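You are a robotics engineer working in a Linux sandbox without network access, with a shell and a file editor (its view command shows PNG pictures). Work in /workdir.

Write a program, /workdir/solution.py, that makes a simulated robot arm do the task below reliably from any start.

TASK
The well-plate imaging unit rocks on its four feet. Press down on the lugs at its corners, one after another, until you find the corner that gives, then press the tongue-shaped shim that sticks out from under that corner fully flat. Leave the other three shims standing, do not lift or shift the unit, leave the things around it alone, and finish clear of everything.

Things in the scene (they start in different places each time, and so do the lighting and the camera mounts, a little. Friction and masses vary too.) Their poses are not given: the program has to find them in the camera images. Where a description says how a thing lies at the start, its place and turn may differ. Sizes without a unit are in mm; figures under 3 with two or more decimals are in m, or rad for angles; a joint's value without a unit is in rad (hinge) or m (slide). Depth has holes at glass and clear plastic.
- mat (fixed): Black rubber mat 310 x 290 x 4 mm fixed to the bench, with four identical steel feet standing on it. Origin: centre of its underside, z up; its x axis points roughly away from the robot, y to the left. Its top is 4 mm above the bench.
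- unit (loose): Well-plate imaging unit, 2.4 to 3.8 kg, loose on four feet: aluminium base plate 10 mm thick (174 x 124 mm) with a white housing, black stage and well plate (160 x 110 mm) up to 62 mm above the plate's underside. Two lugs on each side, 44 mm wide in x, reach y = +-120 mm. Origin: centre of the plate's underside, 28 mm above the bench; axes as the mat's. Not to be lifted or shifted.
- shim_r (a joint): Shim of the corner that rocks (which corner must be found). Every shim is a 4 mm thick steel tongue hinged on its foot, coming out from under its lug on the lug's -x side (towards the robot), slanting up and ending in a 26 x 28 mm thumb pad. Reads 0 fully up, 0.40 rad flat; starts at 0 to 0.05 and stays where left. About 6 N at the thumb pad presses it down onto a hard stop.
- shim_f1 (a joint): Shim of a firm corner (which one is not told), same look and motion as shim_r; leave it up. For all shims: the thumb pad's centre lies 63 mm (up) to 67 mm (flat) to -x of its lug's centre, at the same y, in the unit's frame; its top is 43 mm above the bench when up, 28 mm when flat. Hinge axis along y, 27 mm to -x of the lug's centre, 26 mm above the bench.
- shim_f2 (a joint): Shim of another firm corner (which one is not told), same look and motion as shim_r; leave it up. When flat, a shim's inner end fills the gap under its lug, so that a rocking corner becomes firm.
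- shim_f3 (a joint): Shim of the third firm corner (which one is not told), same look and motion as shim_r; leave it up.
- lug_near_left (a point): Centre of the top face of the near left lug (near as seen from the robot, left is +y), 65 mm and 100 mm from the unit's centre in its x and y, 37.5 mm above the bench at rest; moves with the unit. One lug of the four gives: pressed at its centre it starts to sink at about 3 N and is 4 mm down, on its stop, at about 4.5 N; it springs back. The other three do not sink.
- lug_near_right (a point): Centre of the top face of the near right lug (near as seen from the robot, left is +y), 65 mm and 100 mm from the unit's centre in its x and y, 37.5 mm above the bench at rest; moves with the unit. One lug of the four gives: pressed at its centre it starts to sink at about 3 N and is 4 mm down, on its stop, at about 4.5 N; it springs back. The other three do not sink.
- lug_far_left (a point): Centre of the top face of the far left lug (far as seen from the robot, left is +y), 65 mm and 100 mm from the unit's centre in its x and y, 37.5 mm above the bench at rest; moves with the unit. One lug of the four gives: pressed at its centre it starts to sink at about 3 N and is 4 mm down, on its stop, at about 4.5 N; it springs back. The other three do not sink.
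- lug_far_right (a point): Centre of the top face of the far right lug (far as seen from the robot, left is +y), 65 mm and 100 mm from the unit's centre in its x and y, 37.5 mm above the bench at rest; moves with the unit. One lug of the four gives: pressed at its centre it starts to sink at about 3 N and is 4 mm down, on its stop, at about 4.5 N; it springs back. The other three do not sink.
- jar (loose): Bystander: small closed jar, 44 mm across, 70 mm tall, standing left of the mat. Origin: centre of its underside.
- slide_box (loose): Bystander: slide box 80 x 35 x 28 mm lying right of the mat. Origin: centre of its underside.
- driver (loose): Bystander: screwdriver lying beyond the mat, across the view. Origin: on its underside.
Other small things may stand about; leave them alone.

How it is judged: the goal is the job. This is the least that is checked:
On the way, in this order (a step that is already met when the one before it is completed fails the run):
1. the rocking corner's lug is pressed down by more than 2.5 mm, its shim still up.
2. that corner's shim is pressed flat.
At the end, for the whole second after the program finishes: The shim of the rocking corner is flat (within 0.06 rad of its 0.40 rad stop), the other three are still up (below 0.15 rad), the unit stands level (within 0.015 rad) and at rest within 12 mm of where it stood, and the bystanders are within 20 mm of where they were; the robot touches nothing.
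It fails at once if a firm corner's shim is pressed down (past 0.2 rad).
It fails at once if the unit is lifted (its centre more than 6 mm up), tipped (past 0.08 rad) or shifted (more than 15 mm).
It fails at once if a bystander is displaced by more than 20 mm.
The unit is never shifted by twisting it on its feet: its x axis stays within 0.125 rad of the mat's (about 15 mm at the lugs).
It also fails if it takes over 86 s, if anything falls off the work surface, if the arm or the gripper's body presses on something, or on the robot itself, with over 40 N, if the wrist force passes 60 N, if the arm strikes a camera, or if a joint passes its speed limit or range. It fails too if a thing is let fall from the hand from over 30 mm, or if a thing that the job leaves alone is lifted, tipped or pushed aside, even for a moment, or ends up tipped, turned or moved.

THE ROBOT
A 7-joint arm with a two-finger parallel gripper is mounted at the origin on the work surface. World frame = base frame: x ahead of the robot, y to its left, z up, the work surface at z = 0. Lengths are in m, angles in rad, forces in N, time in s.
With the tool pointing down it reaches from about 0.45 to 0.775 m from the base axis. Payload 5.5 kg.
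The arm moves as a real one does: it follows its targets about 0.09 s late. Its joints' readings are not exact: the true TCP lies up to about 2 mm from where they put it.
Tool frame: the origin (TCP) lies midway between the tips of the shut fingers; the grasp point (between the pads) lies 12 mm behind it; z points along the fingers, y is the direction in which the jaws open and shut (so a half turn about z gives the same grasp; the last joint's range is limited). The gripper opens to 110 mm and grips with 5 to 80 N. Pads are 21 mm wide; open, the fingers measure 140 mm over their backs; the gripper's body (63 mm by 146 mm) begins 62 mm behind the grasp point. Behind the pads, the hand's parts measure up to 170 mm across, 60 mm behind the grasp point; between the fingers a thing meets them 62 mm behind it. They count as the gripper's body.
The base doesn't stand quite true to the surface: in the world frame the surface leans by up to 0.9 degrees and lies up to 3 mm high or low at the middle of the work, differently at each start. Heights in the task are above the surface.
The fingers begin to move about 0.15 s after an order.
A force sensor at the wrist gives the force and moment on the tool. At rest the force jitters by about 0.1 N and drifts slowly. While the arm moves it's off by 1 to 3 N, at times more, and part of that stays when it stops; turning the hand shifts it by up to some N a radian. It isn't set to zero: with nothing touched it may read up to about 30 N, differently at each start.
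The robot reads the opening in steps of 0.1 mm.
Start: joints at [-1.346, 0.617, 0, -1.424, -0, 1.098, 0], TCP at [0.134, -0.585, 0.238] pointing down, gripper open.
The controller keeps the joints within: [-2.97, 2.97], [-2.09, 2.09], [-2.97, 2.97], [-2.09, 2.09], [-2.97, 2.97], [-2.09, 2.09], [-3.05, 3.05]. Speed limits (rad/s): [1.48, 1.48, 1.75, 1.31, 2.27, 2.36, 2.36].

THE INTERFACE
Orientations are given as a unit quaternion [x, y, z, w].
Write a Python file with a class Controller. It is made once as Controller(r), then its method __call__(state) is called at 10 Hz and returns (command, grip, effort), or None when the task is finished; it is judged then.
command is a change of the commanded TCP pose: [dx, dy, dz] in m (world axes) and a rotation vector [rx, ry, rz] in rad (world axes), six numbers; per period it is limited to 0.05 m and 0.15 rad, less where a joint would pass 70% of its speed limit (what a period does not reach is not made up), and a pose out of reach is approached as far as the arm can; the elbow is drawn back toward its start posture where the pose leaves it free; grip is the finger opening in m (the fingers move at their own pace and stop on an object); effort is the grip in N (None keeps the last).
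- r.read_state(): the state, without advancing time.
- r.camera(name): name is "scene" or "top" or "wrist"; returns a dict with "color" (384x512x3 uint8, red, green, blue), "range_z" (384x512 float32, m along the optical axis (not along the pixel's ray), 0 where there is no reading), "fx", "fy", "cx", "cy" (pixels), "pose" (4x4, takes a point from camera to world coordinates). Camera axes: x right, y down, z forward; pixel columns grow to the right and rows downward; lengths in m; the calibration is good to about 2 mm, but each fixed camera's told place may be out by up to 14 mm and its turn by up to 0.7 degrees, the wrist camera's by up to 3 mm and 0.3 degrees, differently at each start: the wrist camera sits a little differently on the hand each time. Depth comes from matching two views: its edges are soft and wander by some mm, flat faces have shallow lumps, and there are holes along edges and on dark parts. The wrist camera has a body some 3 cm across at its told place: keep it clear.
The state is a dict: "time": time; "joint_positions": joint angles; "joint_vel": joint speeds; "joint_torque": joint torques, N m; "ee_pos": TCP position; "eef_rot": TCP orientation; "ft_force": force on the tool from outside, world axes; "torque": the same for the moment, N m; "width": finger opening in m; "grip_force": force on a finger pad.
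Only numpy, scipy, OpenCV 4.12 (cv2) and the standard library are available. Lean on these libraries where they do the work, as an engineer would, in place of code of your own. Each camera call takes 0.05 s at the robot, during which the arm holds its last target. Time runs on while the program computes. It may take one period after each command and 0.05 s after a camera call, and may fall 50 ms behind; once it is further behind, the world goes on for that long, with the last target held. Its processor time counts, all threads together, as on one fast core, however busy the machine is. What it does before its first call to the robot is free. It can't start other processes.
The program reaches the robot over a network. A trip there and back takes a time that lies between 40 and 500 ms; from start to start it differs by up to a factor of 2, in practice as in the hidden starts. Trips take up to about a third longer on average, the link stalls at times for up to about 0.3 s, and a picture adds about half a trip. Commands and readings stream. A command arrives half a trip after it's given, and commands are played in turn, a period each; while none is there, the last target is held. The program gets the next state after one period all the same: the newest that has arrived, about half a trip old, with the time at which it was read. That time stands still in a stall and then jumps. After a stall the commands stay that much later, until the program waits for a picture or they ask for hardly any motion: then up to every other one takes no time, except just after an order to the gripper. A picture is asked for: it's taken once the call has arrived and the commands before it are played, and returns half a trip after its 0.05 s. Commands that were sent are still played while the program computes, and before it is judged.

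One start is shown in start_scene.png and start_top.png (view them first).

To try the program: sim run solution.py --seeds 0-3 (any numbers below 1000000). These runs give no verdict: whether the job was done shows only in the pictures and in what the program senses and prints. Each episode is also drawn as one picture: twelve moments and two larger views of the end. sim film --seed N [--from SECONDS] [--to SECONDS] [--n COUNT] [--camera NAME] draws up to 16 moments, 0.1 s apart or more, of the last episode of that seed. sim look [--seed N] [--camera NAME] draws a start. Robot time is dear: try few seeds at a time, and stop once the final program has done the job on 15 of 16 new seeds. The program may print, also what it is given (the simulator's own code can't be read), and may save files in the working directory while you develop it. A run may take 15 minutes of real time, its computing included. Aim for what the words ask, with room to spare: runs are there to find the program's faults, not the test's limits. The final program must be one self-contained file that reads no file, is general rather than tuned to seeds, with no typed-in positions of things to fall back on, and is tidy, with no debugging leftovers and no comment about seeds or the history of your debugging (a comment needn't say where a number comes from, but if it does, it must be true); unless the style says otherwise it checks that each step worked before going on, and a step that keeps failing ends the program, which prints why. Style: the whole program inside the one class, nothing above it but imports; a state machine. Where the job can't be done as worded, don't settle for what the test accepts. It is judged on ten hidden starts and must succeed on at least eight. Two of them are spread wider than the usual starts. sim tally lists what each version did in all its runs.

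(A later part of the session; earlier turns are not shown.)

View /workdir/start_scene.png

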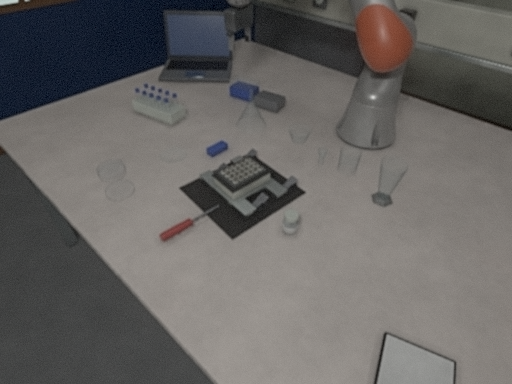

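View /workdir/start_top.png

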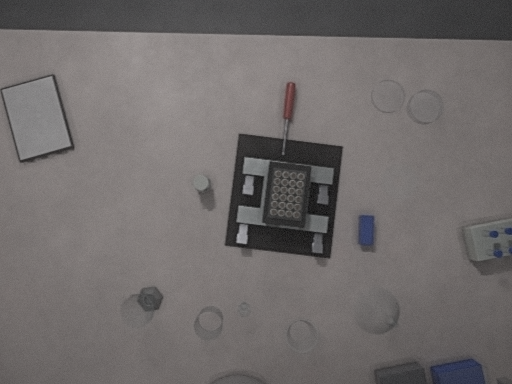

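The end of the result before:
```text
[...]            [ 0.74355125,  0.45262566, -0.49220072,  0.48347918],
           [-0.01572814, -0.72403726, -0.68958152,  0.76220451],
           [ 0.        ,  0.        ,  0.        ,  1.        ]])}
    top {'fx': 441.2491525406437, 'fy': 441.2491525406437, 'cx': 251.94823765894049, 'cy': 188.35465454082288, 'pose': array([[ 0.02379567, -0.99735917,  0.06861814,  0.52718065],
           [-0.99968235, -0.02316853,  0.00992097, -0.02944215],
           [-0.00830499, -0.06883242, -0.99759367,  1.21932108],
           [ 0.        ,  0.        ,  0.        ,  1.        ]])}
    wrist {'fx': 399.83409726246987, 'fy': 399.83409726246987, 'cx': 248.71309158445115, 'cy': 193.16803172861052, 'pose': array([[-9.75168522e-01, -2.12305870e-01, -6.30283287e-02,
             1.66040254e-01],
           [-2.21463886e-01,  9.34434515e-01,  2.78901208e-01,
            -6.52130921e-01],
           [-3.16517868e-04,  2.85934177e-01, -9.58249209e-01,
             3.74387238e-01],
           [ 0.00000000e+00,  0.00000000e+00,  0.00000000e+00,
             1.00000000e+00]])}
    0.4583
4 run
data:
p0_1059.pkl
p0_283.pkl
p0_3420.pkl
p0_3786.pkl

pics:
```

```bash
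cd /workdir; cat > v0.py <<'E'
import numpy as np, pickle, cv2, glob
rows=[]
for f in sorted(glob.glob('data/p0_*')):
    d=pickle.load(open(f,'rb'))
    c=d['top']; v,u=np.mgrid[:384,:512]; z=c['range_z']
    P=np.stack([(u-c['cx'])/c['fx']*z,(v-c['cy'])/c['fy']*z,z],-1)@c['pose'][:3,:3].T+c['pose'][:3,3]
    h=cv2.applyColorMap(np.clip((P[...,2]+.02)/.12*255,0,255).astype('u1'),cv2.COLORMAP_JET); h[z==0]=0
    rows.append(np.hstack([c['color'][...,::-1],h,d['scene']['color'][...,::-1],d['wrist']['color'][...,::-1]]))
cv2.imwrite('data/v.png',np.vstack(rows))
from scipy.spatial.transform import Rotation as R
s=d['state'];T=np.eye(4);T[:3,:3]=R.from_quat(s['eef_rot']).as_matrix();T[:3,3]=s['ee_pos']
np.set_printoptions(precision=4,suppress=True);print(T);print(np.linalg.inv(T)@d['wrist']['pose'])
E
python3 v0.py
```

View /workdir/data/v.png

```text
[[-0.2229  0.9748  0.0004  0.1338]
 [ 0.9748  0.2229 -0.0016 -0.5849]
 [-0.0016  0.     -1.      0.2375]
 [ 0.      0.      0.      1.    ]]
[[ 0.0015  0.9578  0.2875 -0.0729]
 [-1.      0.0013  0.0007  0.0165]
 [ 0.0003 -0.2875  0.9578 -0.1368]
 [ 0.      0.      0.      1.    ]]
```

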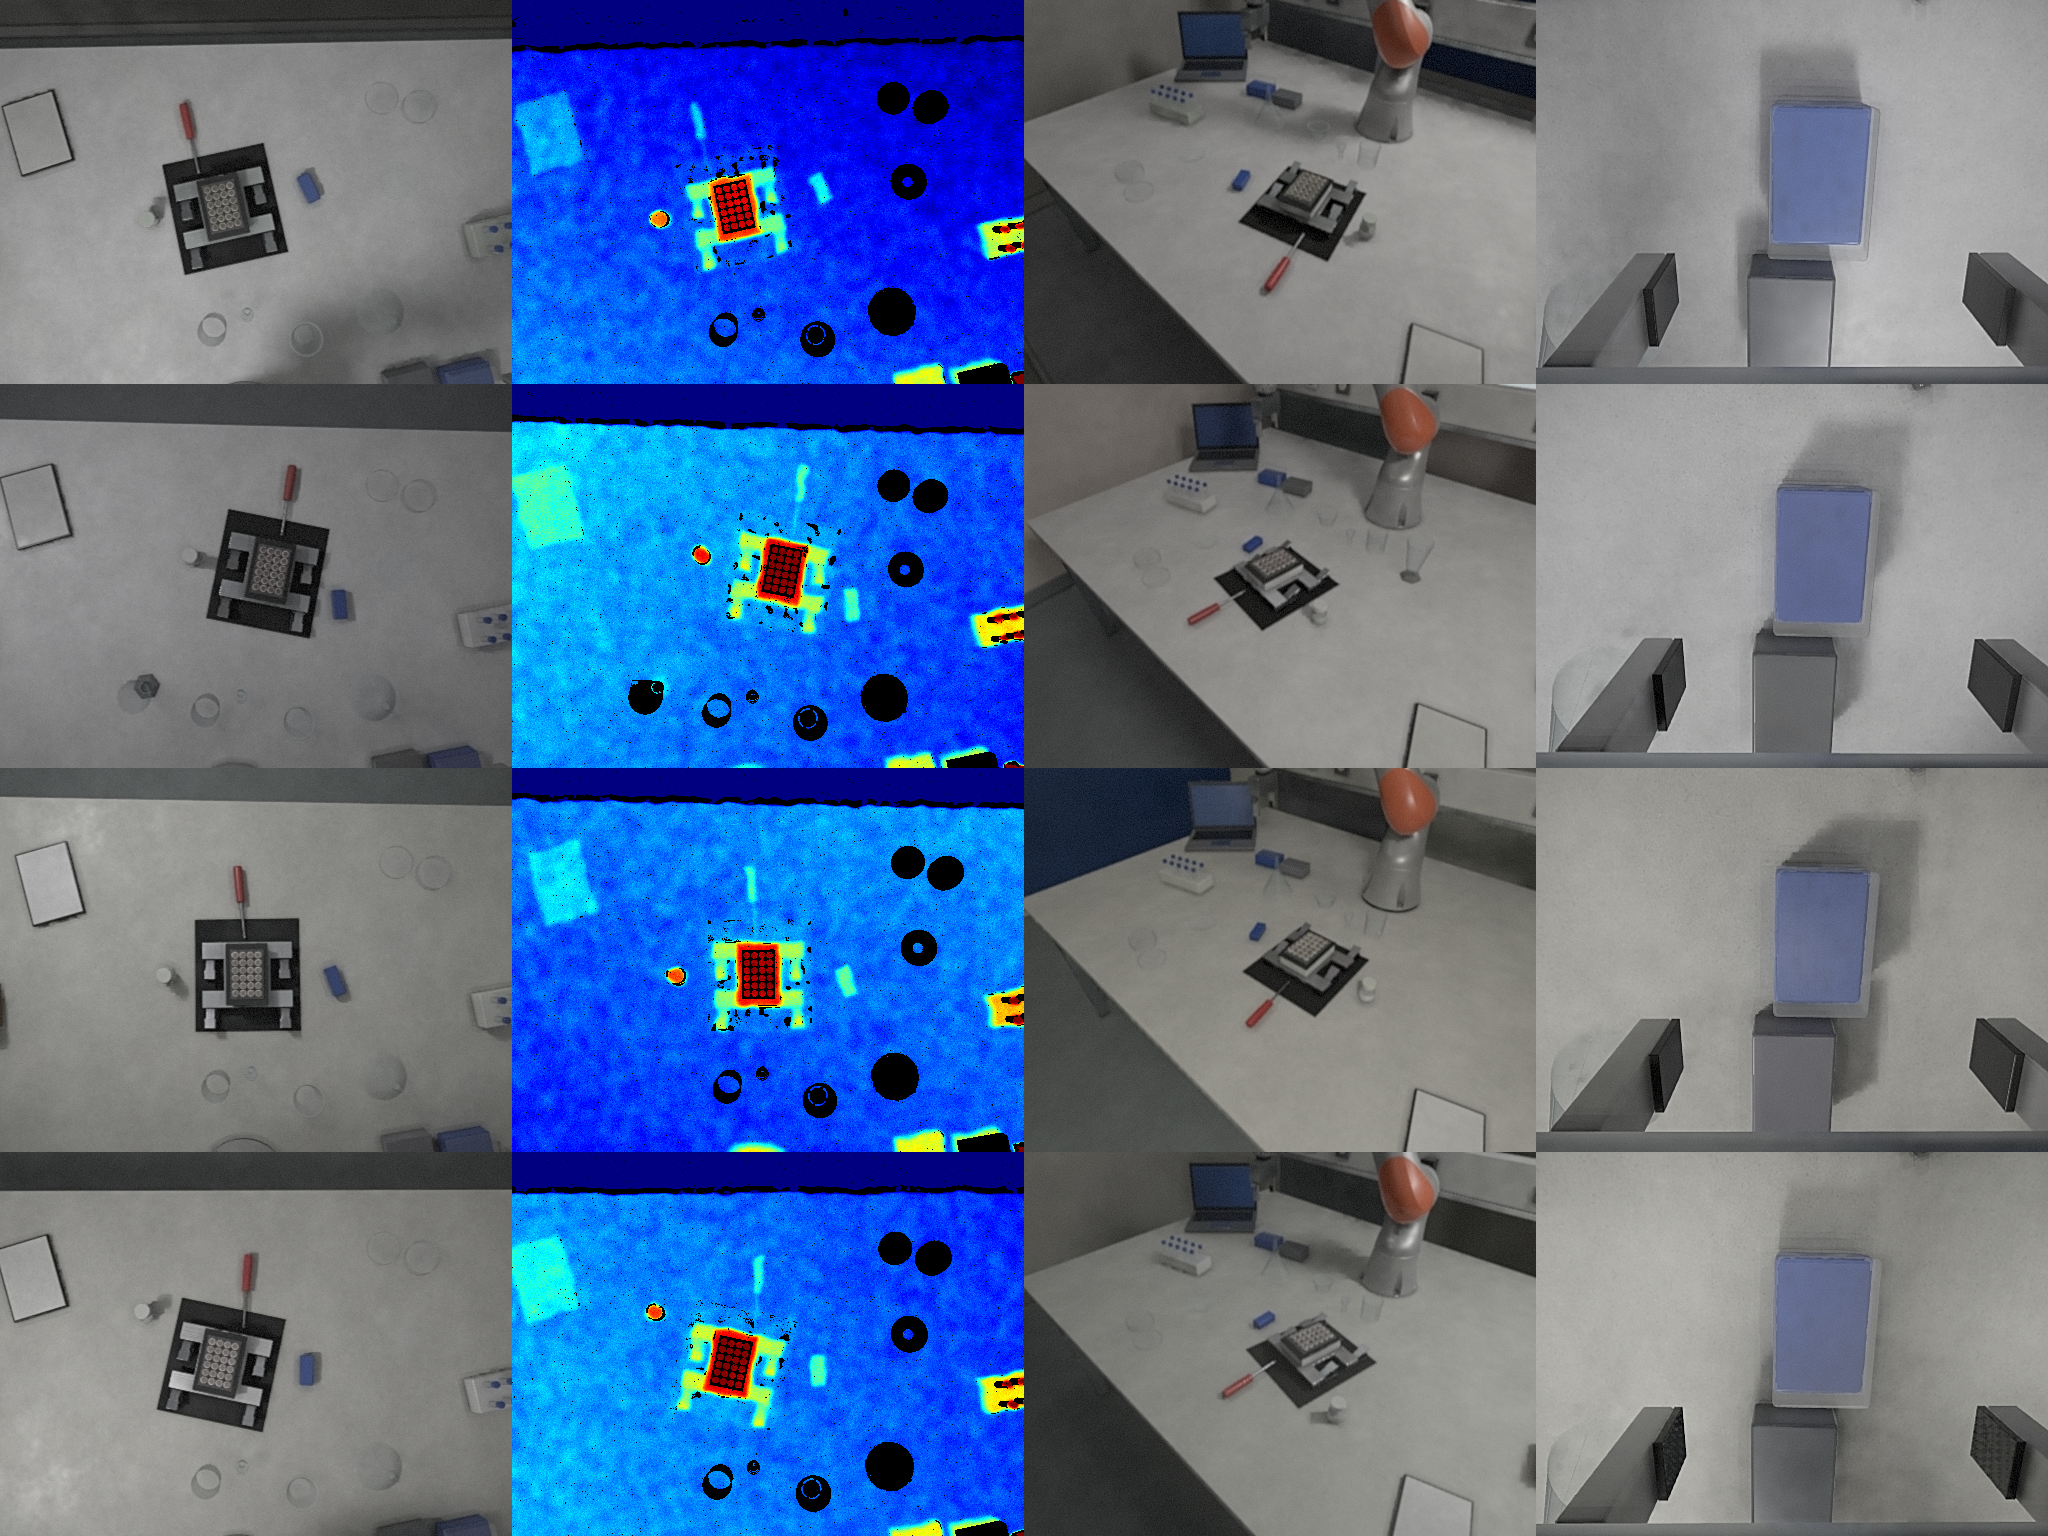

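```bash
cd /workdir; cat > vis.py <<'E'
import numpy as np, cv2
def cloud(c):
    z=c['range_z']; v,u=np.indices(z.shape)
    P=np.stack([(u-c['cx'])/c['fx']*z,(v-c['cy'])/c['fy']*z,z],-1)@c['pose'][:3,:3].T+c['pose'][:3,3]
    return P[z>0]
def plane(P):
    P=P[::7]; A=np.c_[P[:,:2],np.ones(len(P))]; k=np.array([0,0,np.median(P[:,2])])
    for tol in (.02,.01,.006,.004):
        m=abs(P[:,2]-A@k)<tol; k=np.linalg.lstsq(A[m],P[m,2],rcond=None)[0]
    return k
def model(x,y):
    h=np.zeros(x.shape,np.float32); ax,ay=abs(x),abs(y)
    h[(ax<.155)&(ay<.145)]=.004
    for lx in(-.065,.065):
        d=lx-.027-x; m=(d>-.005)&(d<.048)&(abs(ay-.1)<.014); h[m]=.028+d[m]*.42
    h[((ax<.087)&(ay<.062))|((abs(ax-.065)<.022)&(ay<.12))]=.0375
    h[(ax<.08)&(ay<.055)]=.08
    return h
def coarse(c):
    P=cloud(c); P=P[(P[:,0]>.25)&(P[:,0]<.95)&(abs(P[:,1])<.45)]
    k=plane(P); h=P[:,2]-P[:,:2]@k[:2]-k[2]; g=.004
    bins=[np.arange(.25,.951,g),np.arange(-.45,.451,g)]
    n=np.histogram2d(P[:,0],P[:,1],bins)[0]; s=np.histogram2d(P[:,0],P[:,1],bins,weights=np.clip(h,0,.09))[0]
    H=(cv2.GaussianBlur(s,(0,0),1)/(cv2.GaussianBlur(n,(0,0),1)+1e-6)).astype('f4')
    X,Y=np.mgrid[-40:41,-40:41]*g; best=(-1,)
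    for a in np.arange(-.8,.81,.04):
        T=cv2.GaussianBlur(model(X*np.cos(a)+Y*np.sin(a),-X*np.sin(a)+Y*np.cos(a)),(0,0),1)
        _,sc,_,(j,i)=cv2.minMaxLoc(cv2.matchTemplate(H,T,cv2.TM_CCOEFF_NORMED))
        if sc>best[0]: best=(sc,.25+(i+40.5)*g,-.45+(j+40.5)*g,a)
    return best,k
E
python3 -c "
from vis import *
import pickle,glob,time
for f in sorted(glob.glob('data/p0_*')):
    t=time.time();print(coarse(pickle.load(open(f,'rb'))['top']),time.time()-t)
"
cat vis.py > probe1.py; cat >> probe1.py <<'E'
import pickle
from scipy.spatial.transform import Rotation as R
class Controller:
    def __init__(s,r):
        s.r=r; s.st=r.read_state(); s.p=s.st['ee_pos'].copy(); s.R=R.from_quat(s.st['eef_rot']); s.g=s.run(); s.log=[]; s.im=[]; s.tag=''
    def __call__(s,st):
        s.st=st; s.log.append((s.tag,s.p.copy(),st))
        try: p,Rr=next(s.g)
        except StopIteration:
            pickle.dump((s.log,s.im,s.u),open('data/p1_%d.pkl'%int(abs(s.log[0][2]['ft_force'][1])*10),'wb')); return None
        c=np.r_[p-s.p,(Rr*s.R.inv()).as_rotvec()]; s.p=p; s.R=Rr
        return c,0.,40.
    def move(s,p,Rr,T,arc=False):
        p0,R0=s.p.copy(),s.R; n=int(T*10); rv=(Rr*R0.inv()).as_rotvec()
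        for i in range(1,n+1):
            f=i/n; f=f*f*(3-2*f); q=p0+(p-p0)*f
            if arc:
                rr=np.hypot(*p0[:2])*(1-f)+np.hypot(*p[:2])*f; a=np.arctan2(p0[1],p0[0])*(1-f)+np.arctan2(p[1],p[0])*f
                q[:2]=rr*np.cos(a),rr*np.sin(a)
            yield q,R.from_rotvec(rv*f)*R0
    def wait(s,T):
        for i in range(int(T*10)): yield s.p,s.R
    def run(s):
        (sc,x,y,a),k=coarse(s.r.camera('top')); s.u=(x,y,a); print(sc,x,y,a)
        Rz=R.from_euler('z',a); Rr=Rz*R.from_euler('y',np.pi); o=np.array([x,y,0])
        s.tag='go'
        yield from s.move(o+Rz.apply([0,-.016,.25]),Rr,2.8,True); yield from s.wait(1)
        s.im.append(s.r.camera('wrist'))
        yield from s.move(o+Rz.apply([0,-.016,.16]),Rr,1); yield from s.wait(.6)
        s.im.append(s.r.camera('wrist'))
        (sc,x,y,a),k=coarse(s.im[0]); print(sc,x,y,a,k); o=np.array([x,y,0]);Rz=R.from_euler('z',a);s.u=(x,y,a)
        P=cloud(s.im[1])
        for i,(lx,ly) in enumerate([(-1,1),(1,1),(1,-1),(-1,-1)]):
            L=o+Rz.apply([.065*lx,.1*ly,0]); m=np.hypot(*(P[:,:2]-L[:2]).T)<.012; L[2]=np.median(P[m,2]); print(L,m.sum())
            s.tag='mv'
            yield from s.move(np.r_[L[:2],.12],Rr,1.2); yield from s.move(L+[0,0,.007],Rr,1); 
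            s.tag='lug%d'%i
            yield from s.wait(1.2); s.im.append(s.r.camera('wrist'))
            f0=s.st['ft_force'][2]
            while s.st['ft_force'][2]-f0<9 and s.p[2]>L[2]-.012:
                yield s.p-[0,0,.0002],Rr
            yield from s.wait(1); s.im.append(s.r.camera('wrist'))
            for j in range(30): yield s.p+[0,0,.0003],Rr
            yield from s.wait(1)
            s.tag='mv'
            yield from s.move(np.r_[L[:2],.12],Rr,1)
        yield from s.wait(.5)
E
sim run probe1.py --seeds 0-1; ls data pics
```

```text
((0.9869585037231445, 0.5720000000000001, 0.064, np.float64(0.20000000000000084)), array([-0.01561578,  0.01035011,  0.00819124])) 0.04190421104431152
((0.9841895699501038, 0.64, -0.08000000000000002, np.float64(-0.15999999999999948)), array([0.00762354, 0.01260854, 0.00616755])) 0.029994964599609375
((0.9862195253372192, 0.56, -0.0040000000000000036, np.float64(0.0400000000000007)), array([ 0.01170518, -0.00366344,  0.00064988])) 0.029438018798828125
((0.9864391088485718, 0.5760000000000001, 0.04799999999999999, np.float64(-0.1999999999999995)), array([-0.0035346 ,  0.01019242,  0.01100794])) 0.029595375061035156
seed 0: ran (64.63 s)
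  peaks (forces smoothed over 0.04 s; joint_speed as a share of its limit): {'wrist_N': 22.6, 'joint_speed': 0.43}
  printed:
    0.9869089126586914 0.5720000000000001 0.04799999999999999 -0.23999999999999955
    0.8685846924781799 0.556 0.043999999999999984 -0.23999999999999955 [0.00429816 0.00864003 0.00163487]
    [0.51663329 0.15658447 0.04190027] 776
    [0.64290723 0.12568313 0.04112644] 1159
    [ 0.59536671 -0.06858447  0.03937393] 1139
    [ 0.46909277 -0.03768313  0.04036608] 762
seed 1: ran (65.13 s)
  peaks (forces smoothed over 0.04 s; joint_speed as a share of its limit): {'wrist_N': 19.72, 'joint_speed': 0.43}
  printed:
    0.9843009114265442 0.5720000000000001 0.064 0.20000000000000084
    0.9473938345909119 0.5760000000000001 0.043999999999999984 0.20000000000000084 [-0.00976643 -0.00180535  0.00758441]
    [0.49242874 0.12909315 0.03897785] 794
    [0.61983739 0.15492016 0.03686971] 1181
    [ 0.65957126 -0.04109315  0.03696648] 1181
    [ 0.53216261 -0.06692016  0.03911818] 792
seed 0 drawn, picture: /workdir/pics/film_6_0.png
seed 1 drawn, picture: /workdir/pics/film_6_1.png
2 run
data:
p0_1059.pkl
p0_283.pkl
p0_3420.pkl
p0_3786.pkl
p1_69.pkl
p1_72.pkl
v.png

pics:
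film_6_0.png
film_6_1.png
```

```bash
cd /workdir; python3 -c "import matplotlib; print(matplotlib.__version__)"; cat > v1.py <<'E'
import numpy as np, pickle, cv2, glob
np.set_printoptions(precision=2,suppress=True,linewidth=200)
rows=[]
for f in sorted(glob.glob('data/p1_*')):
    log,im,u_=pickle.load(open(f,'rb'))
    a=[];b=[]
    for c in im[:4]:
        v,u=np.mgrid[:384,:512]; z=c['range_z']
        P=np.stack([(u-c['cx'])/c['fx']*z,(v-c['cy'])/c['fy']*z,z],-1)@c['pose'][:3,:3].T+c['pose'][:3,3]
        h=cv2.applyColorMap(np.clip((P[...,2]+.02)/.12*255,0,255).astype('u1'),cv2.COLORMAP_JET); h[z==0]=0
        a.append(c['color'][...,::-1]);b.append(h)
    rows+=[np.hstack(a),np.hstack(b)]
cv2.imwrite('data/v.png',np.vstack(rows))
E
python3 v1.py
```

View /workdir/data/v.png

View /workdir/pics/film_6_0.png

```text
Traceback (most recent call last):
  File "<string>", line 1, in <module>
    import matplotlib; print(matplotlib.__version__)
    ^^^^^^^^^^^^^^^^^
ModuleNotFoundError: No module named 'matplotlib'
```

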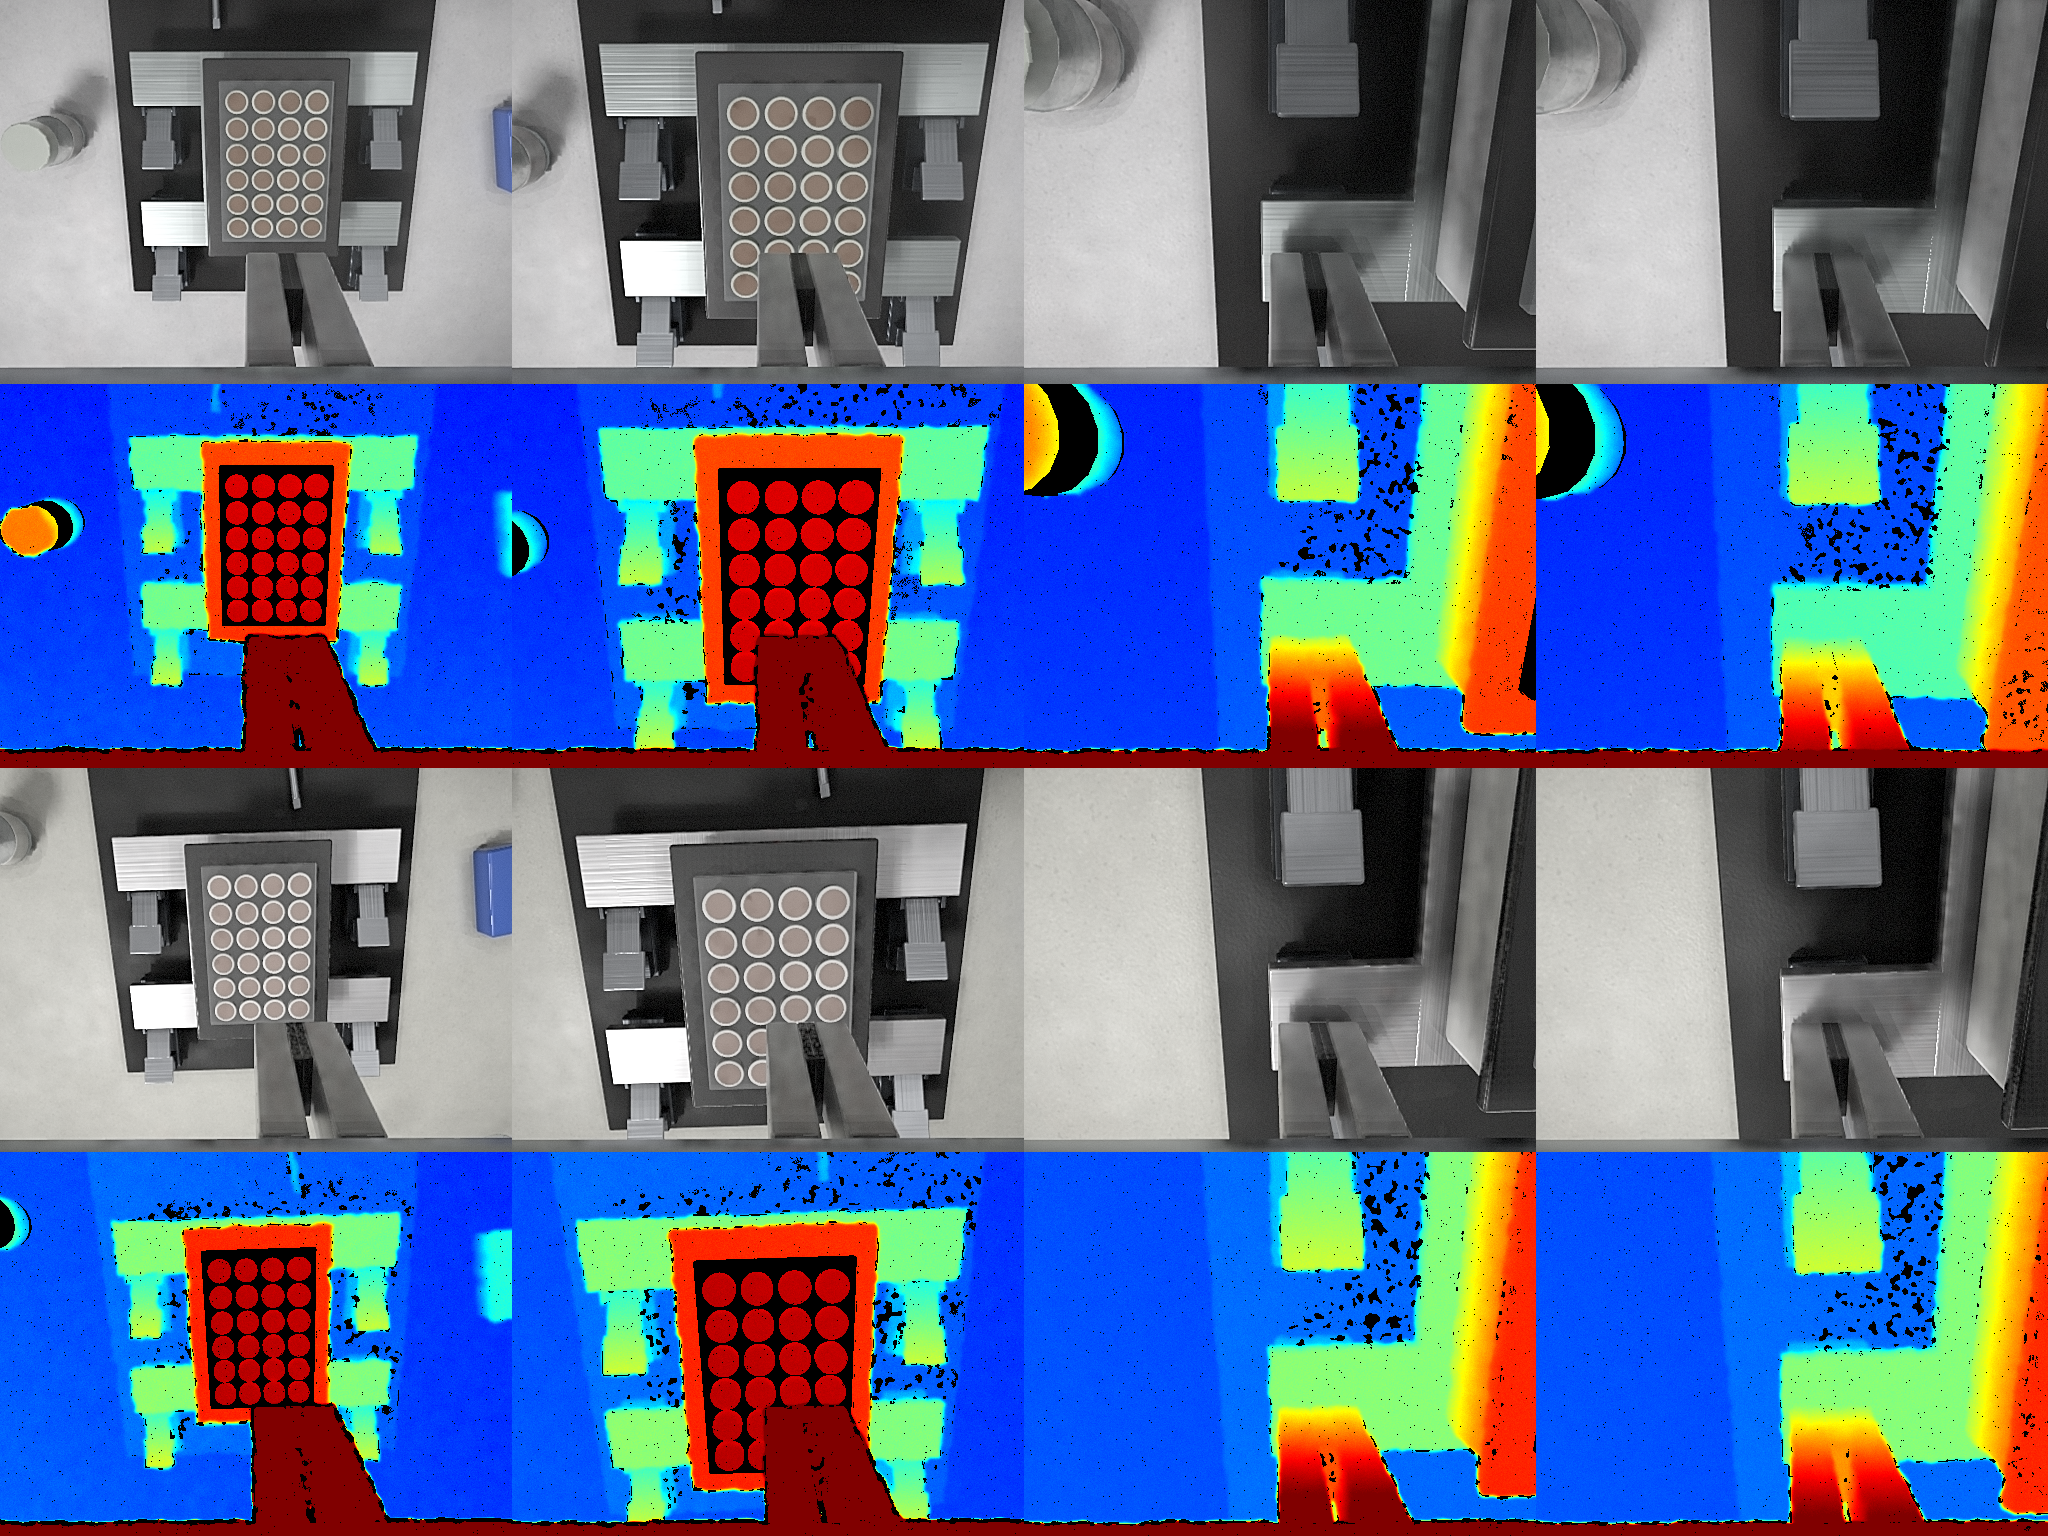

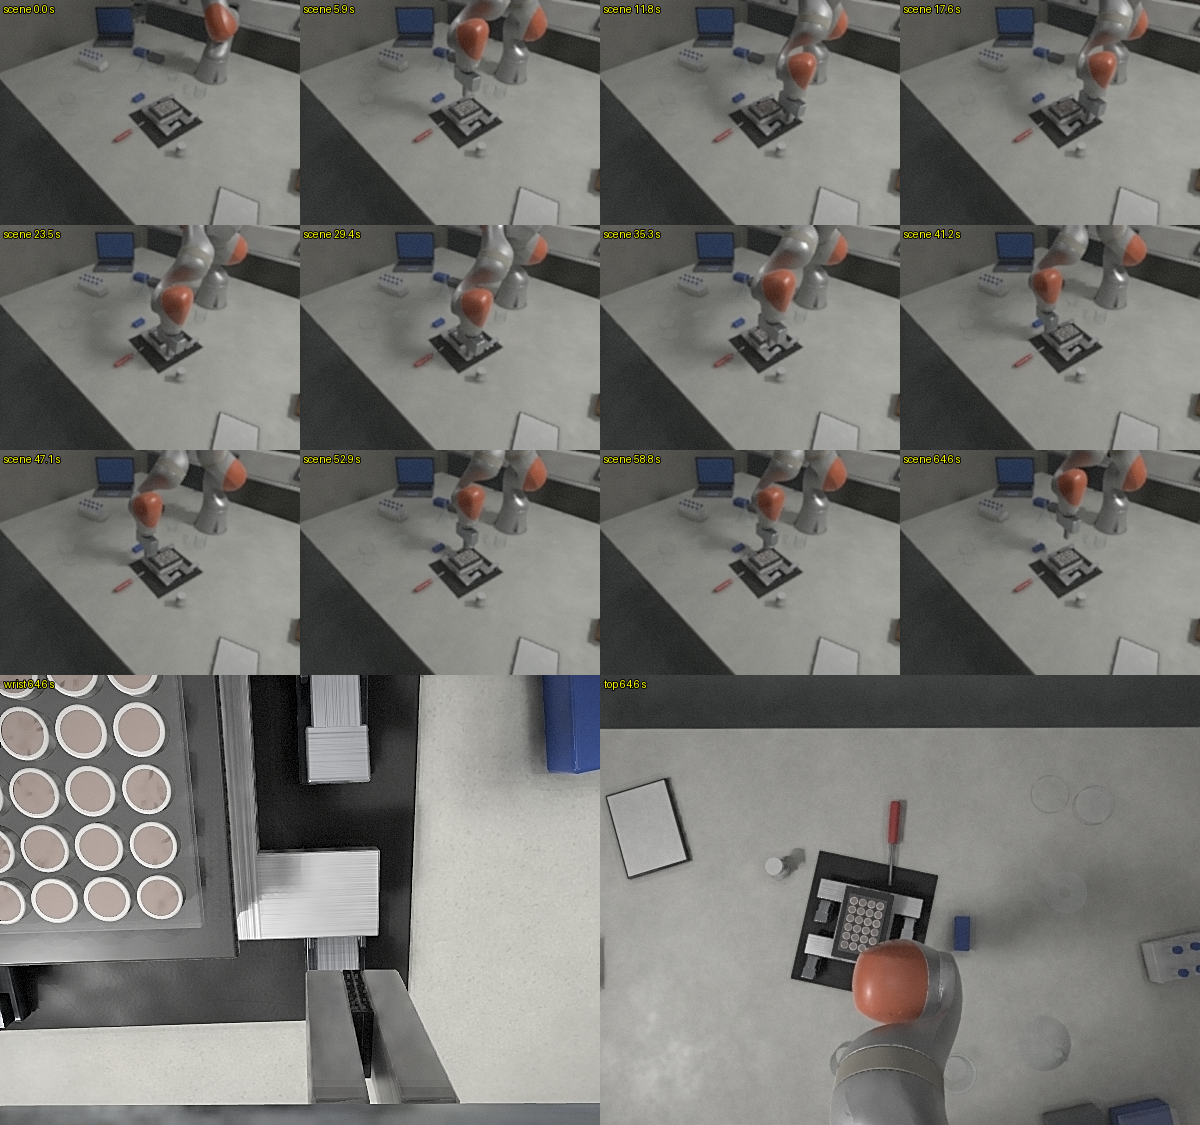

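```bash
cd /workdir; cat > v2.py <<'E'
import numpy as np, pickle, cv2, glob
np.set_printoptions(precision=2,suppress=True,linewidth=200)
rows=[]
for f in sorted(glob.glob('data/p1_*')):
    log,im,u_=pickle.load(open(f,'rb')); row=[]
    for i in range(4):
        L=[l for l in log if l[0]=='lug%d'%i]
        A=np.array([[l[2]['time'],l[1][2]*1e3,l[2]['ee_pos'][2]*1e3,*((l[2]['ee_pos']-l[1])[:2]*1e3),*(l[2]['ft_force']-L[11][2]['ft_force'])] for l in L])
        if i<2 and '69' in f: print(f,i);print(A)
        I=np.full((400,480,3),255,'u1')
        for k in range(-5,26,5): cv2.line(I,(0,330-k*13),(480,330-k*13),(200,200,200))
        for k in range(0,20): cv2.line(I,(k*24,0),(k*24,400),(230,230,230))
        for col,c in((1,(255,0,0)),(2,(0,0,255))):
            cv2.polylines(I,[np.c_[(A[11,1]-A[:,col]+2)*24,330-A[:,7]*13].astype('i4')],False,c)
        row.append(I)
    rows.append(np.hstack(row))
cv2.imwrite('data/v.png',np.vstack(rows))
E
python3 v2.py
```

View /workdir/data/v.png

```text
data/p1_69.pkl 0
[[ 8.16 45.98 47.37 -0.1  -0.02  0.44  0.02 -0.53]
 [ 8.26 45.98 46.05 -0.08 -0.02  0.    0.   -0.43]
 [ 8.36 45.98 45.97 -0.02 -0.01  0.08 -0.1  -0.08]
 [ 8.45 45.98 45.97 -0.    0.    0.08  0.02 -0.14]
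 [ 8.56 45.98 45.98 -0.   -0.    0.01 -0.11 -0.1 ]
 [ 8.66 45.98 45.98  0.   -0.   -0.01 -0.06 -0.11]
 [ 8.76 45.98 45.98 -0.   -0.    0.02 -0.01  0.01]
 [ 8.85 45.98 45.98  0.   -0.    0.05  0.02 -0.11]
 [ 8.96 45.98 45.98  0.   -0.   -0.05 -0.   -0.07]
 [ 9.06 45.98 45.98 -0.   -0.   -0.05 -0.03 -0.09]
 [ 9.16 45.98 45.98  0.   -0.    0.03 -0.04 -0.03]
 [ 9.26 45.98 45.98  0.    0.    0.    0.    0.  ]
 [ 9.53 45.78 45.98 -0.   -0.   -0.02 -0.07 -0.06]
 [ 9.62 45.58 45.89  0.    0.   -0.01  0.05  0.09]
 [ 9.72 45.38 45.68 -0.   -0.    0.14 -0.08  0.01]
 [ 9.82 45.18 45.49  0.    0.   -0.03 -0.    0.08]
 [ 9.93 44.98 45.29 -0.    0.01 -0.15 -0.01 -0.03]
 [10.03 44.78 45.09 -0.   -0.   -0.08 -0.08 -0.15]
 [10.12 44.58 44.9  -0.    0.   -0.01 -0.07  0.12]
 [10.22 44.38 44.7   0.   -0.    0.11 -0.16 -0.07]
 [10.32 44.18 44.51 -0.   -0.    0.17 -0.21 -0.06]
 [10.43 43.98 44.3  -0.    0.    0.1  -0.09  0.05]
 [10.53 43.78 44.1  -0.   -0.    0.07 -0.11  0.07]
 [10.62 43.58 43.9   0.   -0.    0.29 -0.11 -0.21]
 [10.72 43.38 43.7  -0.   -0.    0.18 -0.13 -0.19]
 [10.82 43.18 43.5  -0.   -0.    0.16  0.01 -0.09]
 [10.93 42.98 43.3  -0.   -0.    0.31 -0.11 -0.06]
 [11.03 42.78 43.1   0.   -0.    0.3  -0.02 -0.06]
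 [11.12 42.58 42.9  -0.   -0.    0.36  0.01 -0.25]
 [11.22 42.38 42.7  -0.01 -0.    0.22 -0.12 -0.1 ]
 [11.32 42.18 42.5  -0.   -0.    0.31 -0.11 -0.2 ]
 [11.43 41.98 42.3   0.   -0.    0.36 -0.09 -0.21]
 [11.53 41.78 42.1  -0.   -0.    0.3  -0.25 -0.24]
 [11.62 41.58 41.9   0.   -0.    0.26 -0.2  -0.18]
 [11.72 41.38 41.72 -0.   -0.    0.26 -0.32 -0.19]
 [11.82 41.18 41.5  -0.    0.    0.21 -0.22 -0.21]
 [11.93 40.98 41.3  -0.   -0.    0.26 -0.28 -0.24]
 [12.03 40.78 41.1  -0.    0.    0.34 -0.34 -0.27]
 [12.12 40.58 40.9  -0.01  0.    0.33 -0.33 -0.22]
 [12.22 40.38 40.7  -0.    0.    0.18 -0.23  0.04]
 [12.32 40.18 40.52  0.   -0.01  0.18 -0.28 -0.17]
 [12.42 39.98 40.32 -0.   -0.    0.13 -0.36  0.03]
 [12.52 39.78 40.12 -0.   -0.    0.03 -0.14  0.23]
 [12.62 39.58 39.92 -0.    0.    0.15 -0.11  0.24]
 [12.72 39.38 39.7  -0.   -0.   -0.01 -0.12  0.12]
 [12.82 39.18 39.5  -0.01 -0.01 -0.04 -0.    0.17]
 [12.92 38.98 39.32 -0.    0.    0.08 -0.05  0.16]
 [13.03 38.78 39.1  -0.   -0.    0.   -0.1   0.12]
 [13.12 38.58 38.9  -0.01 -0.    0.15 -0.02  0.17]
 [13.22 38.38 38.7  -0.    0.    0.08 -0.15  0.04]
 [13.32 38.18 38.5   0.   -0.    0.19  0.02 -0.04]
 [13.43 37.98 38.3  -0.    0.    0.15 -0.13  0.32]
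 [13.53 37.78 38.12 -0.01  0.01 -0.29 -0.03  1.99]
 [13.62 37.58 37.96 -0.    0.01 -0.67 -0.1   2.87]
 [13.72 37.38 37.75 -0.02  0.01 -0.82  0.08  2.91]
 [13.82 37.18 37.54 -0.03  0.01 -0.87  0.14  2.82]
 [13.92 36.98 37.36 -0.05  0.01 -1.2   0.27  3.  ]
 [14.03 36.78 37.14 -0.06  0.02 -1.31  0.19  3.  ]
 [14.12 36.58 36.94 -0.08  0.02 -1.52  0.39  3.36]
 [14.22 36.38 36.74 -0.1   0.03 -1.72  0.44  3.51]
 [14.32 36.18 36.54 -0.1   0.03 -2.03  0.48  3.69]
 [14.43 35.98 36.33 -0.12  0.03 -2.17  0.44  3.69]
 [14.53 35.78 36.13 -0.13  0.03 -2.53  0.59  3.72]
 [14.62 35.58 35.95 -0.14  0.04 -2.55  0.65  3.87]
 [14.72 35.38 35.73 -0.15  0.04 -2.68  0.66  4.01]
 [14.82 35.18 35.53 -0.17  0.05 -2.78  0.58  4.16]
 [14.93 34.98 35.33 -0.18  0.04 -3.05  0.71  4.27]
 [15.03 34.78 35.13 -0.19  0.05 -3.09  0.56  4.27]
 [15.12 34.58 34.93 -0.2   0.05 -3.32  0.59  4.45]
 [15.22 34.38 34.72 -0.21  0.05 -3.41  0.69  4.37]
 [15.32 34.18 34.54 -0.22  0.06 -4.16  0.66  7.17]
 [15.43 33.98 34.4  -0.22  0.07 -5.18  0.46 11.3 ]
 [15.53 33.98 34.27 -0.21  0.08 -6.14  0.44 15.28]
 [15.62 33.98 34.21 -0.19  0.09 -6.59  0.28 16.87]
 [15.72 33.98 34.21 -0.19  0.09 -6.64  0.22 16.88]
 [15.82 33.98 34.22 -0.18  0.09 -6.69  0.33 16.86]
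 [15.93 33.98 34.21 -0.19  0.09 -6.72  0.32 16.74]
 [16.02 33.98 34.21 -0.19  0.09 -6.72  0.32 16.89]
 [16.12 33.98 34.21 -0.19  0.09 -6.76  0.33 16.9 ]
 [16.23 33.98 34.21 -0.18  0.09 -6.78  0.31 16.84]
 [16.32 33.98 34.21 -0.19  0.09 -6.67  0.28 16.93]
 [16.43 33.98 34.21 -0.19  0.09 -6.68  0.21 16.8 ]
 [16.73 34.28 34.21 -0.19  0.08 -6.65  0.09 16.94]
 [16.83 34.58 34.33 -0.21  0.06 -5.88  0.13 12.41]
 [16.93 34.88 34.53 -0.21  0.06 -4.1   0.42  6.94]
 [17.03 35.18 34.76 -0.2   0.05 -3.17  0.41  4.25]
 [17.13 35.48 35.05 -0.19  0.04 -3.14  0.52  4.11]
 [17.23 35.78 35.35 -0.18  0.04 -2.84  0.44  4.01]
 [17.33 36.08 35.65 -0.16  0.03 -2.73  0.23  3.68]
 [17.43 36.38 35.93 -0.14  0.03 -2.41  0.13  3.49]
 [17.53 36.68 36.25 -0.13  0.02 -2.02  0.1   3.46]
 [17.63 36.98 36.55 -0.12  0.01 -1.92 -0.02  3.27]
 [17.73 37.28 36.83 -0.09 -0.   -1.62  0.13  3.07]
 [17.82 37.58 37.11 -0.08 -0.   -1.35 -0.04  2.89]
 [17.93 37.88 37.43 -0.06 -0.02 -1.09 -0.05  2.8 ]
 [18.02 38.18 37.71 -0.04 -0.02 -0.91 -0.32  2.64]
 [18.13 38.48 38.03 -0.02 -0.03 -0.64 -0.5   2.32]
 [18.23 38.78 38.32 -0.01 -0.03  0.02 -0.21 -0.06]
 [18.33 39.08 38.6  -0.   -0.    0.21 -0.19 -0.29]
 [18.43 39.38 38.9  -0.   -0.01  0.   -0.18 -0.24]
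 [18.53 39.68 39.2  -0.01 -0.   -0.06 -0.13  0.  ]
 [18.63 39.98 39.49 -0.01 -0.01  0.12 -0.08 -0.32]
 [18.73 40.28 39.8  -0.01 -0.    0.12 -0.37 -0.25]
 [18.82 40.58 40.07 -0.01  0.    0.21 -0.23 -0.24]
 [18.93 40.88 40.4  -0.   -0.    0.15 -0.34 -0.15]
 [19.03 41.18 40.7  -0.   -0.    0.07 -0.39 -0.22]
 [19.13 41.48 41.   -0.01 -0.    0.17 -0.44 -0.31]
 [19.23 41.78 41.3  -0.   -0.    0.26 -0.42 -0.27]
 [19.33 42.08 41.6  -0.   -0.    0.21 -0.34 -0.34]
 [19.43 42.38 41.9  -0.01  0.    0.27 -0.28 -0.31]
 [19.53 42.68 42.2  -0.   -0.    0.31 -0.42 -0.42]
 [19.63 42.98 42.5  -0.   -0.    0.13 -0.32 -0.36]
 [19.73 42.98 42.8  -0.   -0.    0.   -0.3  -0.32]
 [19.82 42.98 42.96  0.   -0.    0.08 -0.34 -0.3 ]
 [19.93 42.98 42.98 -0.   -0.    0.03 -0.35 -0.36]
 [20.03 42.98 42.98  0.   -0.    0.04 -0.36 -0.44]
 [20.12 42.98 42.98 -0.01 -0.01 -0.01 -0.33 -0.4 ]
 [20.23 42.98 42.98 -0.   -0.01  0.08 -0.29 -0.43]
 [20.33 42.98 42.98 -0.01 -0.    0.03 -0.3  -0.44]
 [20.43 42.98 42.98 -0.01 -0.    0.02 -0.34 -0.42]
 [20.52 42.98 42.98 -0.    0.    0.1  -0.34 -0.44]
 [20.63 42.98 42.98 -0.   -0.    0.08 -0.35 -0.37]]
data/p1_69.pkl 1
[[23.93 43.87 45.26 -0.12 -0.02  0.16 -0.08 -0.48]
 [24.03 43.87 43.92 -0.09 -0.02  0.15  0.06 -0.29]
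 [24.13 43.87 43.85 -0.02 -0.   -0.02 -0.05  0.01]
 [24.23 43.87 43.87 -0.01 -0.   -0.05 -0.02  0.02]
 [24.33 43.87 43.87 -0.01 -0.   -0.05  0.01  0.01]
 [24.43 43.87 43.87 -0.01 -0.   -0.06 -0.01 -0.02]
 [24.53 43.87 43.87 -0.01  0.   -0.1   0.02  0.01]
 [24.63 43.87 43.87 -0.   -0.01 -0.    0.03  0.06]
 [24.73 43.87 43.87 -0.01  0.    0.03  0.03 -0.03]
 [24.83 43.87 43.87 -0.01  0.   -0.08  0.02  0.01]
 [24.93 43.87 43.87 -0.   -0.   -0.1   0.02 -0.03]
 [25.03 43.87 43.87 -0.01  0.    0.    0.    0.  ]
 [25.31 43.67 43.87 -0.   -0.    0.05 -0.05  0.04]
 [25.41 43.47 43.77 -0.    0.   -0.01 -0.07 -0.05]
 [25.5  43.27 43.6  -0.   -0.   -0.03 -0.07 -0.05]
 [25.61 43.07 43.38 -0.    0.    0.08  0.04 -0.03]
 [25.71 42.87 43.17 -0.01 -0.01  0.26  0.02 -0.05]
 [25.81 42.67 42.98 -0.01 -0.    0.06  0.09 -0.  ]
 [25.91 42.47 42.77 -0.01 -0.    0.11  0.11 -0.04]
 [26.01 42.27 42.58 -0.01 -0.    0.17  0.05  0.02]
 [26.11 42.07 42.38 -0.    0.    0.18 -0.13 -0.02]
 [26.21 41.87 42.18 -0.01  0.    0.24  0.03 -0.05]
 [26.31 41.67 41.97 -0.01 -0.    0.23 -0.12 -0.08]
 [26.41 41.47 41.78 -0.01 -0.    0.07 -0.14 -0.12]
 [26.51 41.27 41.58 -0.01 -0.01  0.05 -0.05 -0.18]
 [26.6  41.07 41.39 -0.   -0.    0.12 -0.06 -0.08]
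 [26.71 40.87 41.18 -0.01  0.   -0.02 -0.18  0.11]
 [26.8  40.67 40.99 -0.01 -0.    0.02 -0.29  0.13]
 [26.8  40.47 40.99 -0.01 -0.    0.02 -0.29  0.13]
 [27.01 40.27 40.67 -0.01 -0.   -0.04 -0.15  0.17]
 [27.11 40.07 40.4  -0.01 -0.    0.08 -0.34  0.06]
 [27.2  39.87 40.19 -0.01 -0.01  0.15 -0.3   0.04]
 [27.31 39.67 39.98 -0.01 -0.    0.12 -0.3  -0.13]
 [27.41 39.47 39.77 -0.01 -0.    0.06 -0.1   0.02]
 [27.51 39.27 39.57 -0.01 -0.    0.14 -0.25  0.02]
 [27.61 39.07 39.38 -0.01 -0.    0.13 -0.13 -0.02]
 [27.7  38.87 39.19 -0.01  0.    0.1  -0.19  0.07]
 [27.81 38.67 38.98 -0.   -0.   -0.02 -0.08  0.16]
 [27.9  38.47 38.79 -0.   -0.    0.12 -0.11 -0.03]
 [28.01 38.27 38.58 -0.01 -0.    0.15 -0.04  0.14]
 [28.11 38.07 38.38 -0.01  0.    0.22 -0.05  0.1 ]
 [28.2  37.87 38.19 -0.01 -0.01  0.21  0.03  0.03]
 [28.31 37.67 37.98 -0.01 -0.    0.22 -0.05  0.  ]
 [28.41 37.47 37.78 -0.01 -0.    0.34 -0.22 -0.11]
 [28.5  37.27 37.59 -0.01 -0.    0.34 -0.2   0.13]
 [28.61 37.07 37.38 -0.01  0.    0.26 -0.3   0.1 ]
 [28.71 36.87 37.18 -0.01  0.    0.15 -0.18 -0.12]
 [28.81 36.67 36.98 -0.   -0.    0.29 -0.24  0.01]
 [28.91 36.47 36.84  0.01  0.   -0.86 -0.37  3.88]
 [29.01 36.27 36.74  0.02  0.01 -1.99 -0.49  7.82]
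 [29.11 36.07 36.66  0.03  0.01 -3.28 -0.76 11.81]
 [29.21 36.07 36.58  0.04  0.02 -4.65 -1.03 16.12]
 [29.31 36.07 36.55  0.05  0.02 -5.07 -1.18 17.02]
 [29.41 36.07 36.55  0.05  0.02 -5.12 -1.11 16.89]
 [29.51 36.07 36.54  0.05  0.02 -5.05 -1.13 16.97]
 [29.61 36.07 36.56  0.06  0.03 -5.06 -1.17 16.98]
 [29.71 36.07 36.55  0.05  0.03 -5.04 -1.14 16.93]
 [29.81 36.07 36.55  0.05  0.02 -5.12 -1.13 16.93]
 [29.91 36.07 36.55  0.05  0.03 -5.03 -1.15 16.93]
 [30.   36.07 36.55  0.05  0.02 -5.04 -1.13 16.82]
 [30.11 36.07 36.54  0.05  0.02 -5.13 -1.2  16.96]
 [30.38 36.37 36.55  0.05  0.03 -5.01 -1.11 16.95]
 [30.47 36.67 36.62  0.01  0.02 -4.06 -0.92 12.64]
 [30.57 36.97 36.75  0.    0.   -2.18 -0.54  6.59]
 [30.68 37.27 36.9  -0.02 -0.   -0.41 -0.04  0.97]
 [30.77 37.57 37.12 -0.01 -0.    0.04  0.13 -0.09]
 [30.88 37.87 37.41 -0.01 -0.    0.24  0.05 -0.08]
 [30.97 38.17 37.69 -0.01 -0.01  0.36 -0.04 -0.18]
 [31.07 38.47 38.02 -0.01 -0.    0.29 -0.04 -0.11]
 [31.18 38.77 38.31 -0.01 -0.    0.14  0.03 -0.1 ]
 [31.27 39.07 38.61 -0.01 -0.    0.17 -0.25  0.07]
 [31.38 39.37 38.89 -0.01 -0.    0.08 -0.2   0.01]
 [31.48 39.67 39.19 -0.01 -0.    0.12 -0.16 -0.03]
 [31.57 39.97 39.47 -0.01 -0.01 -0.   -0.21 -0.04]
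 [31.68 40.27 39.79 -0.01  0.   -0.04 -0.11 -0.16]
 [31.77 40.57 40.09 -0.01 -0.   -0.06 -0.14 -0.15]
 [31.88 40.87 40.39 -0.01 -0.   -0.22 -0.04 -0.  ]
 [31.98 41.17 40.69 -0.01  0.   -0.1   0.07 -0.07]
 [32.08 41.47 40.99 -0.   -0.   -0.11  0.03 -0.17]
 [32.17 41.77 41.29 -0.01 -0.01 -0.09 -0.11 -0.23]
 [32.27 42.07 41.59 -0.01 -0.01 -0.07 -0.2   0.01]
 [32.38 42.37 41.89 -0.01 -0.01 -0.02  0.09 -0.1 ]
 [32.48 42.67 42.19 -0.02 -0.   -0.11 -0.03  0.06]
 [32.58 42.97 42.49 -0.01 -0.01 -0.06 -0.1  -0.05]
 [32.67 43.27 42.79 -0.01 -0.   -0.16 -0.09 -0.06]
 [32.77 43.57 43.09 -0.01 -0.01 -0.3   0.01  0.02]
 [32.88 43.87 43.39 -0.01 -0.01 -0.18 -0.06  0.21]
 [32.98 44.17 43.69 -0.01  0.   -0.17 -0.08  0.18]
 [33.07 44.47 43.96 -0.01 -0.   -0.2  -0.09  0.07]
 [33.17 44.77 44.29 -0.01 -0.01 -0.17 -0.14  0.07]
 [33.27 45.07 44.59 -0.01 -0.01 -0.1  -0.17  0.04]
 [33.38 45.07 44.88 -0.01 -0.   -0.2  -0.24 -0.05]
 [33.48 45.07 45.07  0.   -0.   -0.08 -0.25 -0.11]
 [33.58 45.07 45.07 -0.01 -0.   -0.14 -0.23 -0.02]
 [33.67 45.07 45.07 -0.01 -0.01 -0.13 -0.14 -0.05]
 [33.77 45.07 45.07 -0.01 -0.   -0.24 -0.14 -0.09]
 [33.87 45.07 45.07 -0.01 -0.   -0.16 -0.17 -0.16]
 [33.98 45.07 45.07 -0.01 -0.01 -0.13 -0.23 -0.1 ]
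 [34.08 45.07 45.07 -0.01  0.   -0.18 -0.26  0.03]
 [34.17 45.07 45.07 -0.01 -0.   -0.17 -0.22 -0.07]
 [34.27 45.07 45.07 -0.01 -0.01 -0.16 -0.17 -0.11]]
```

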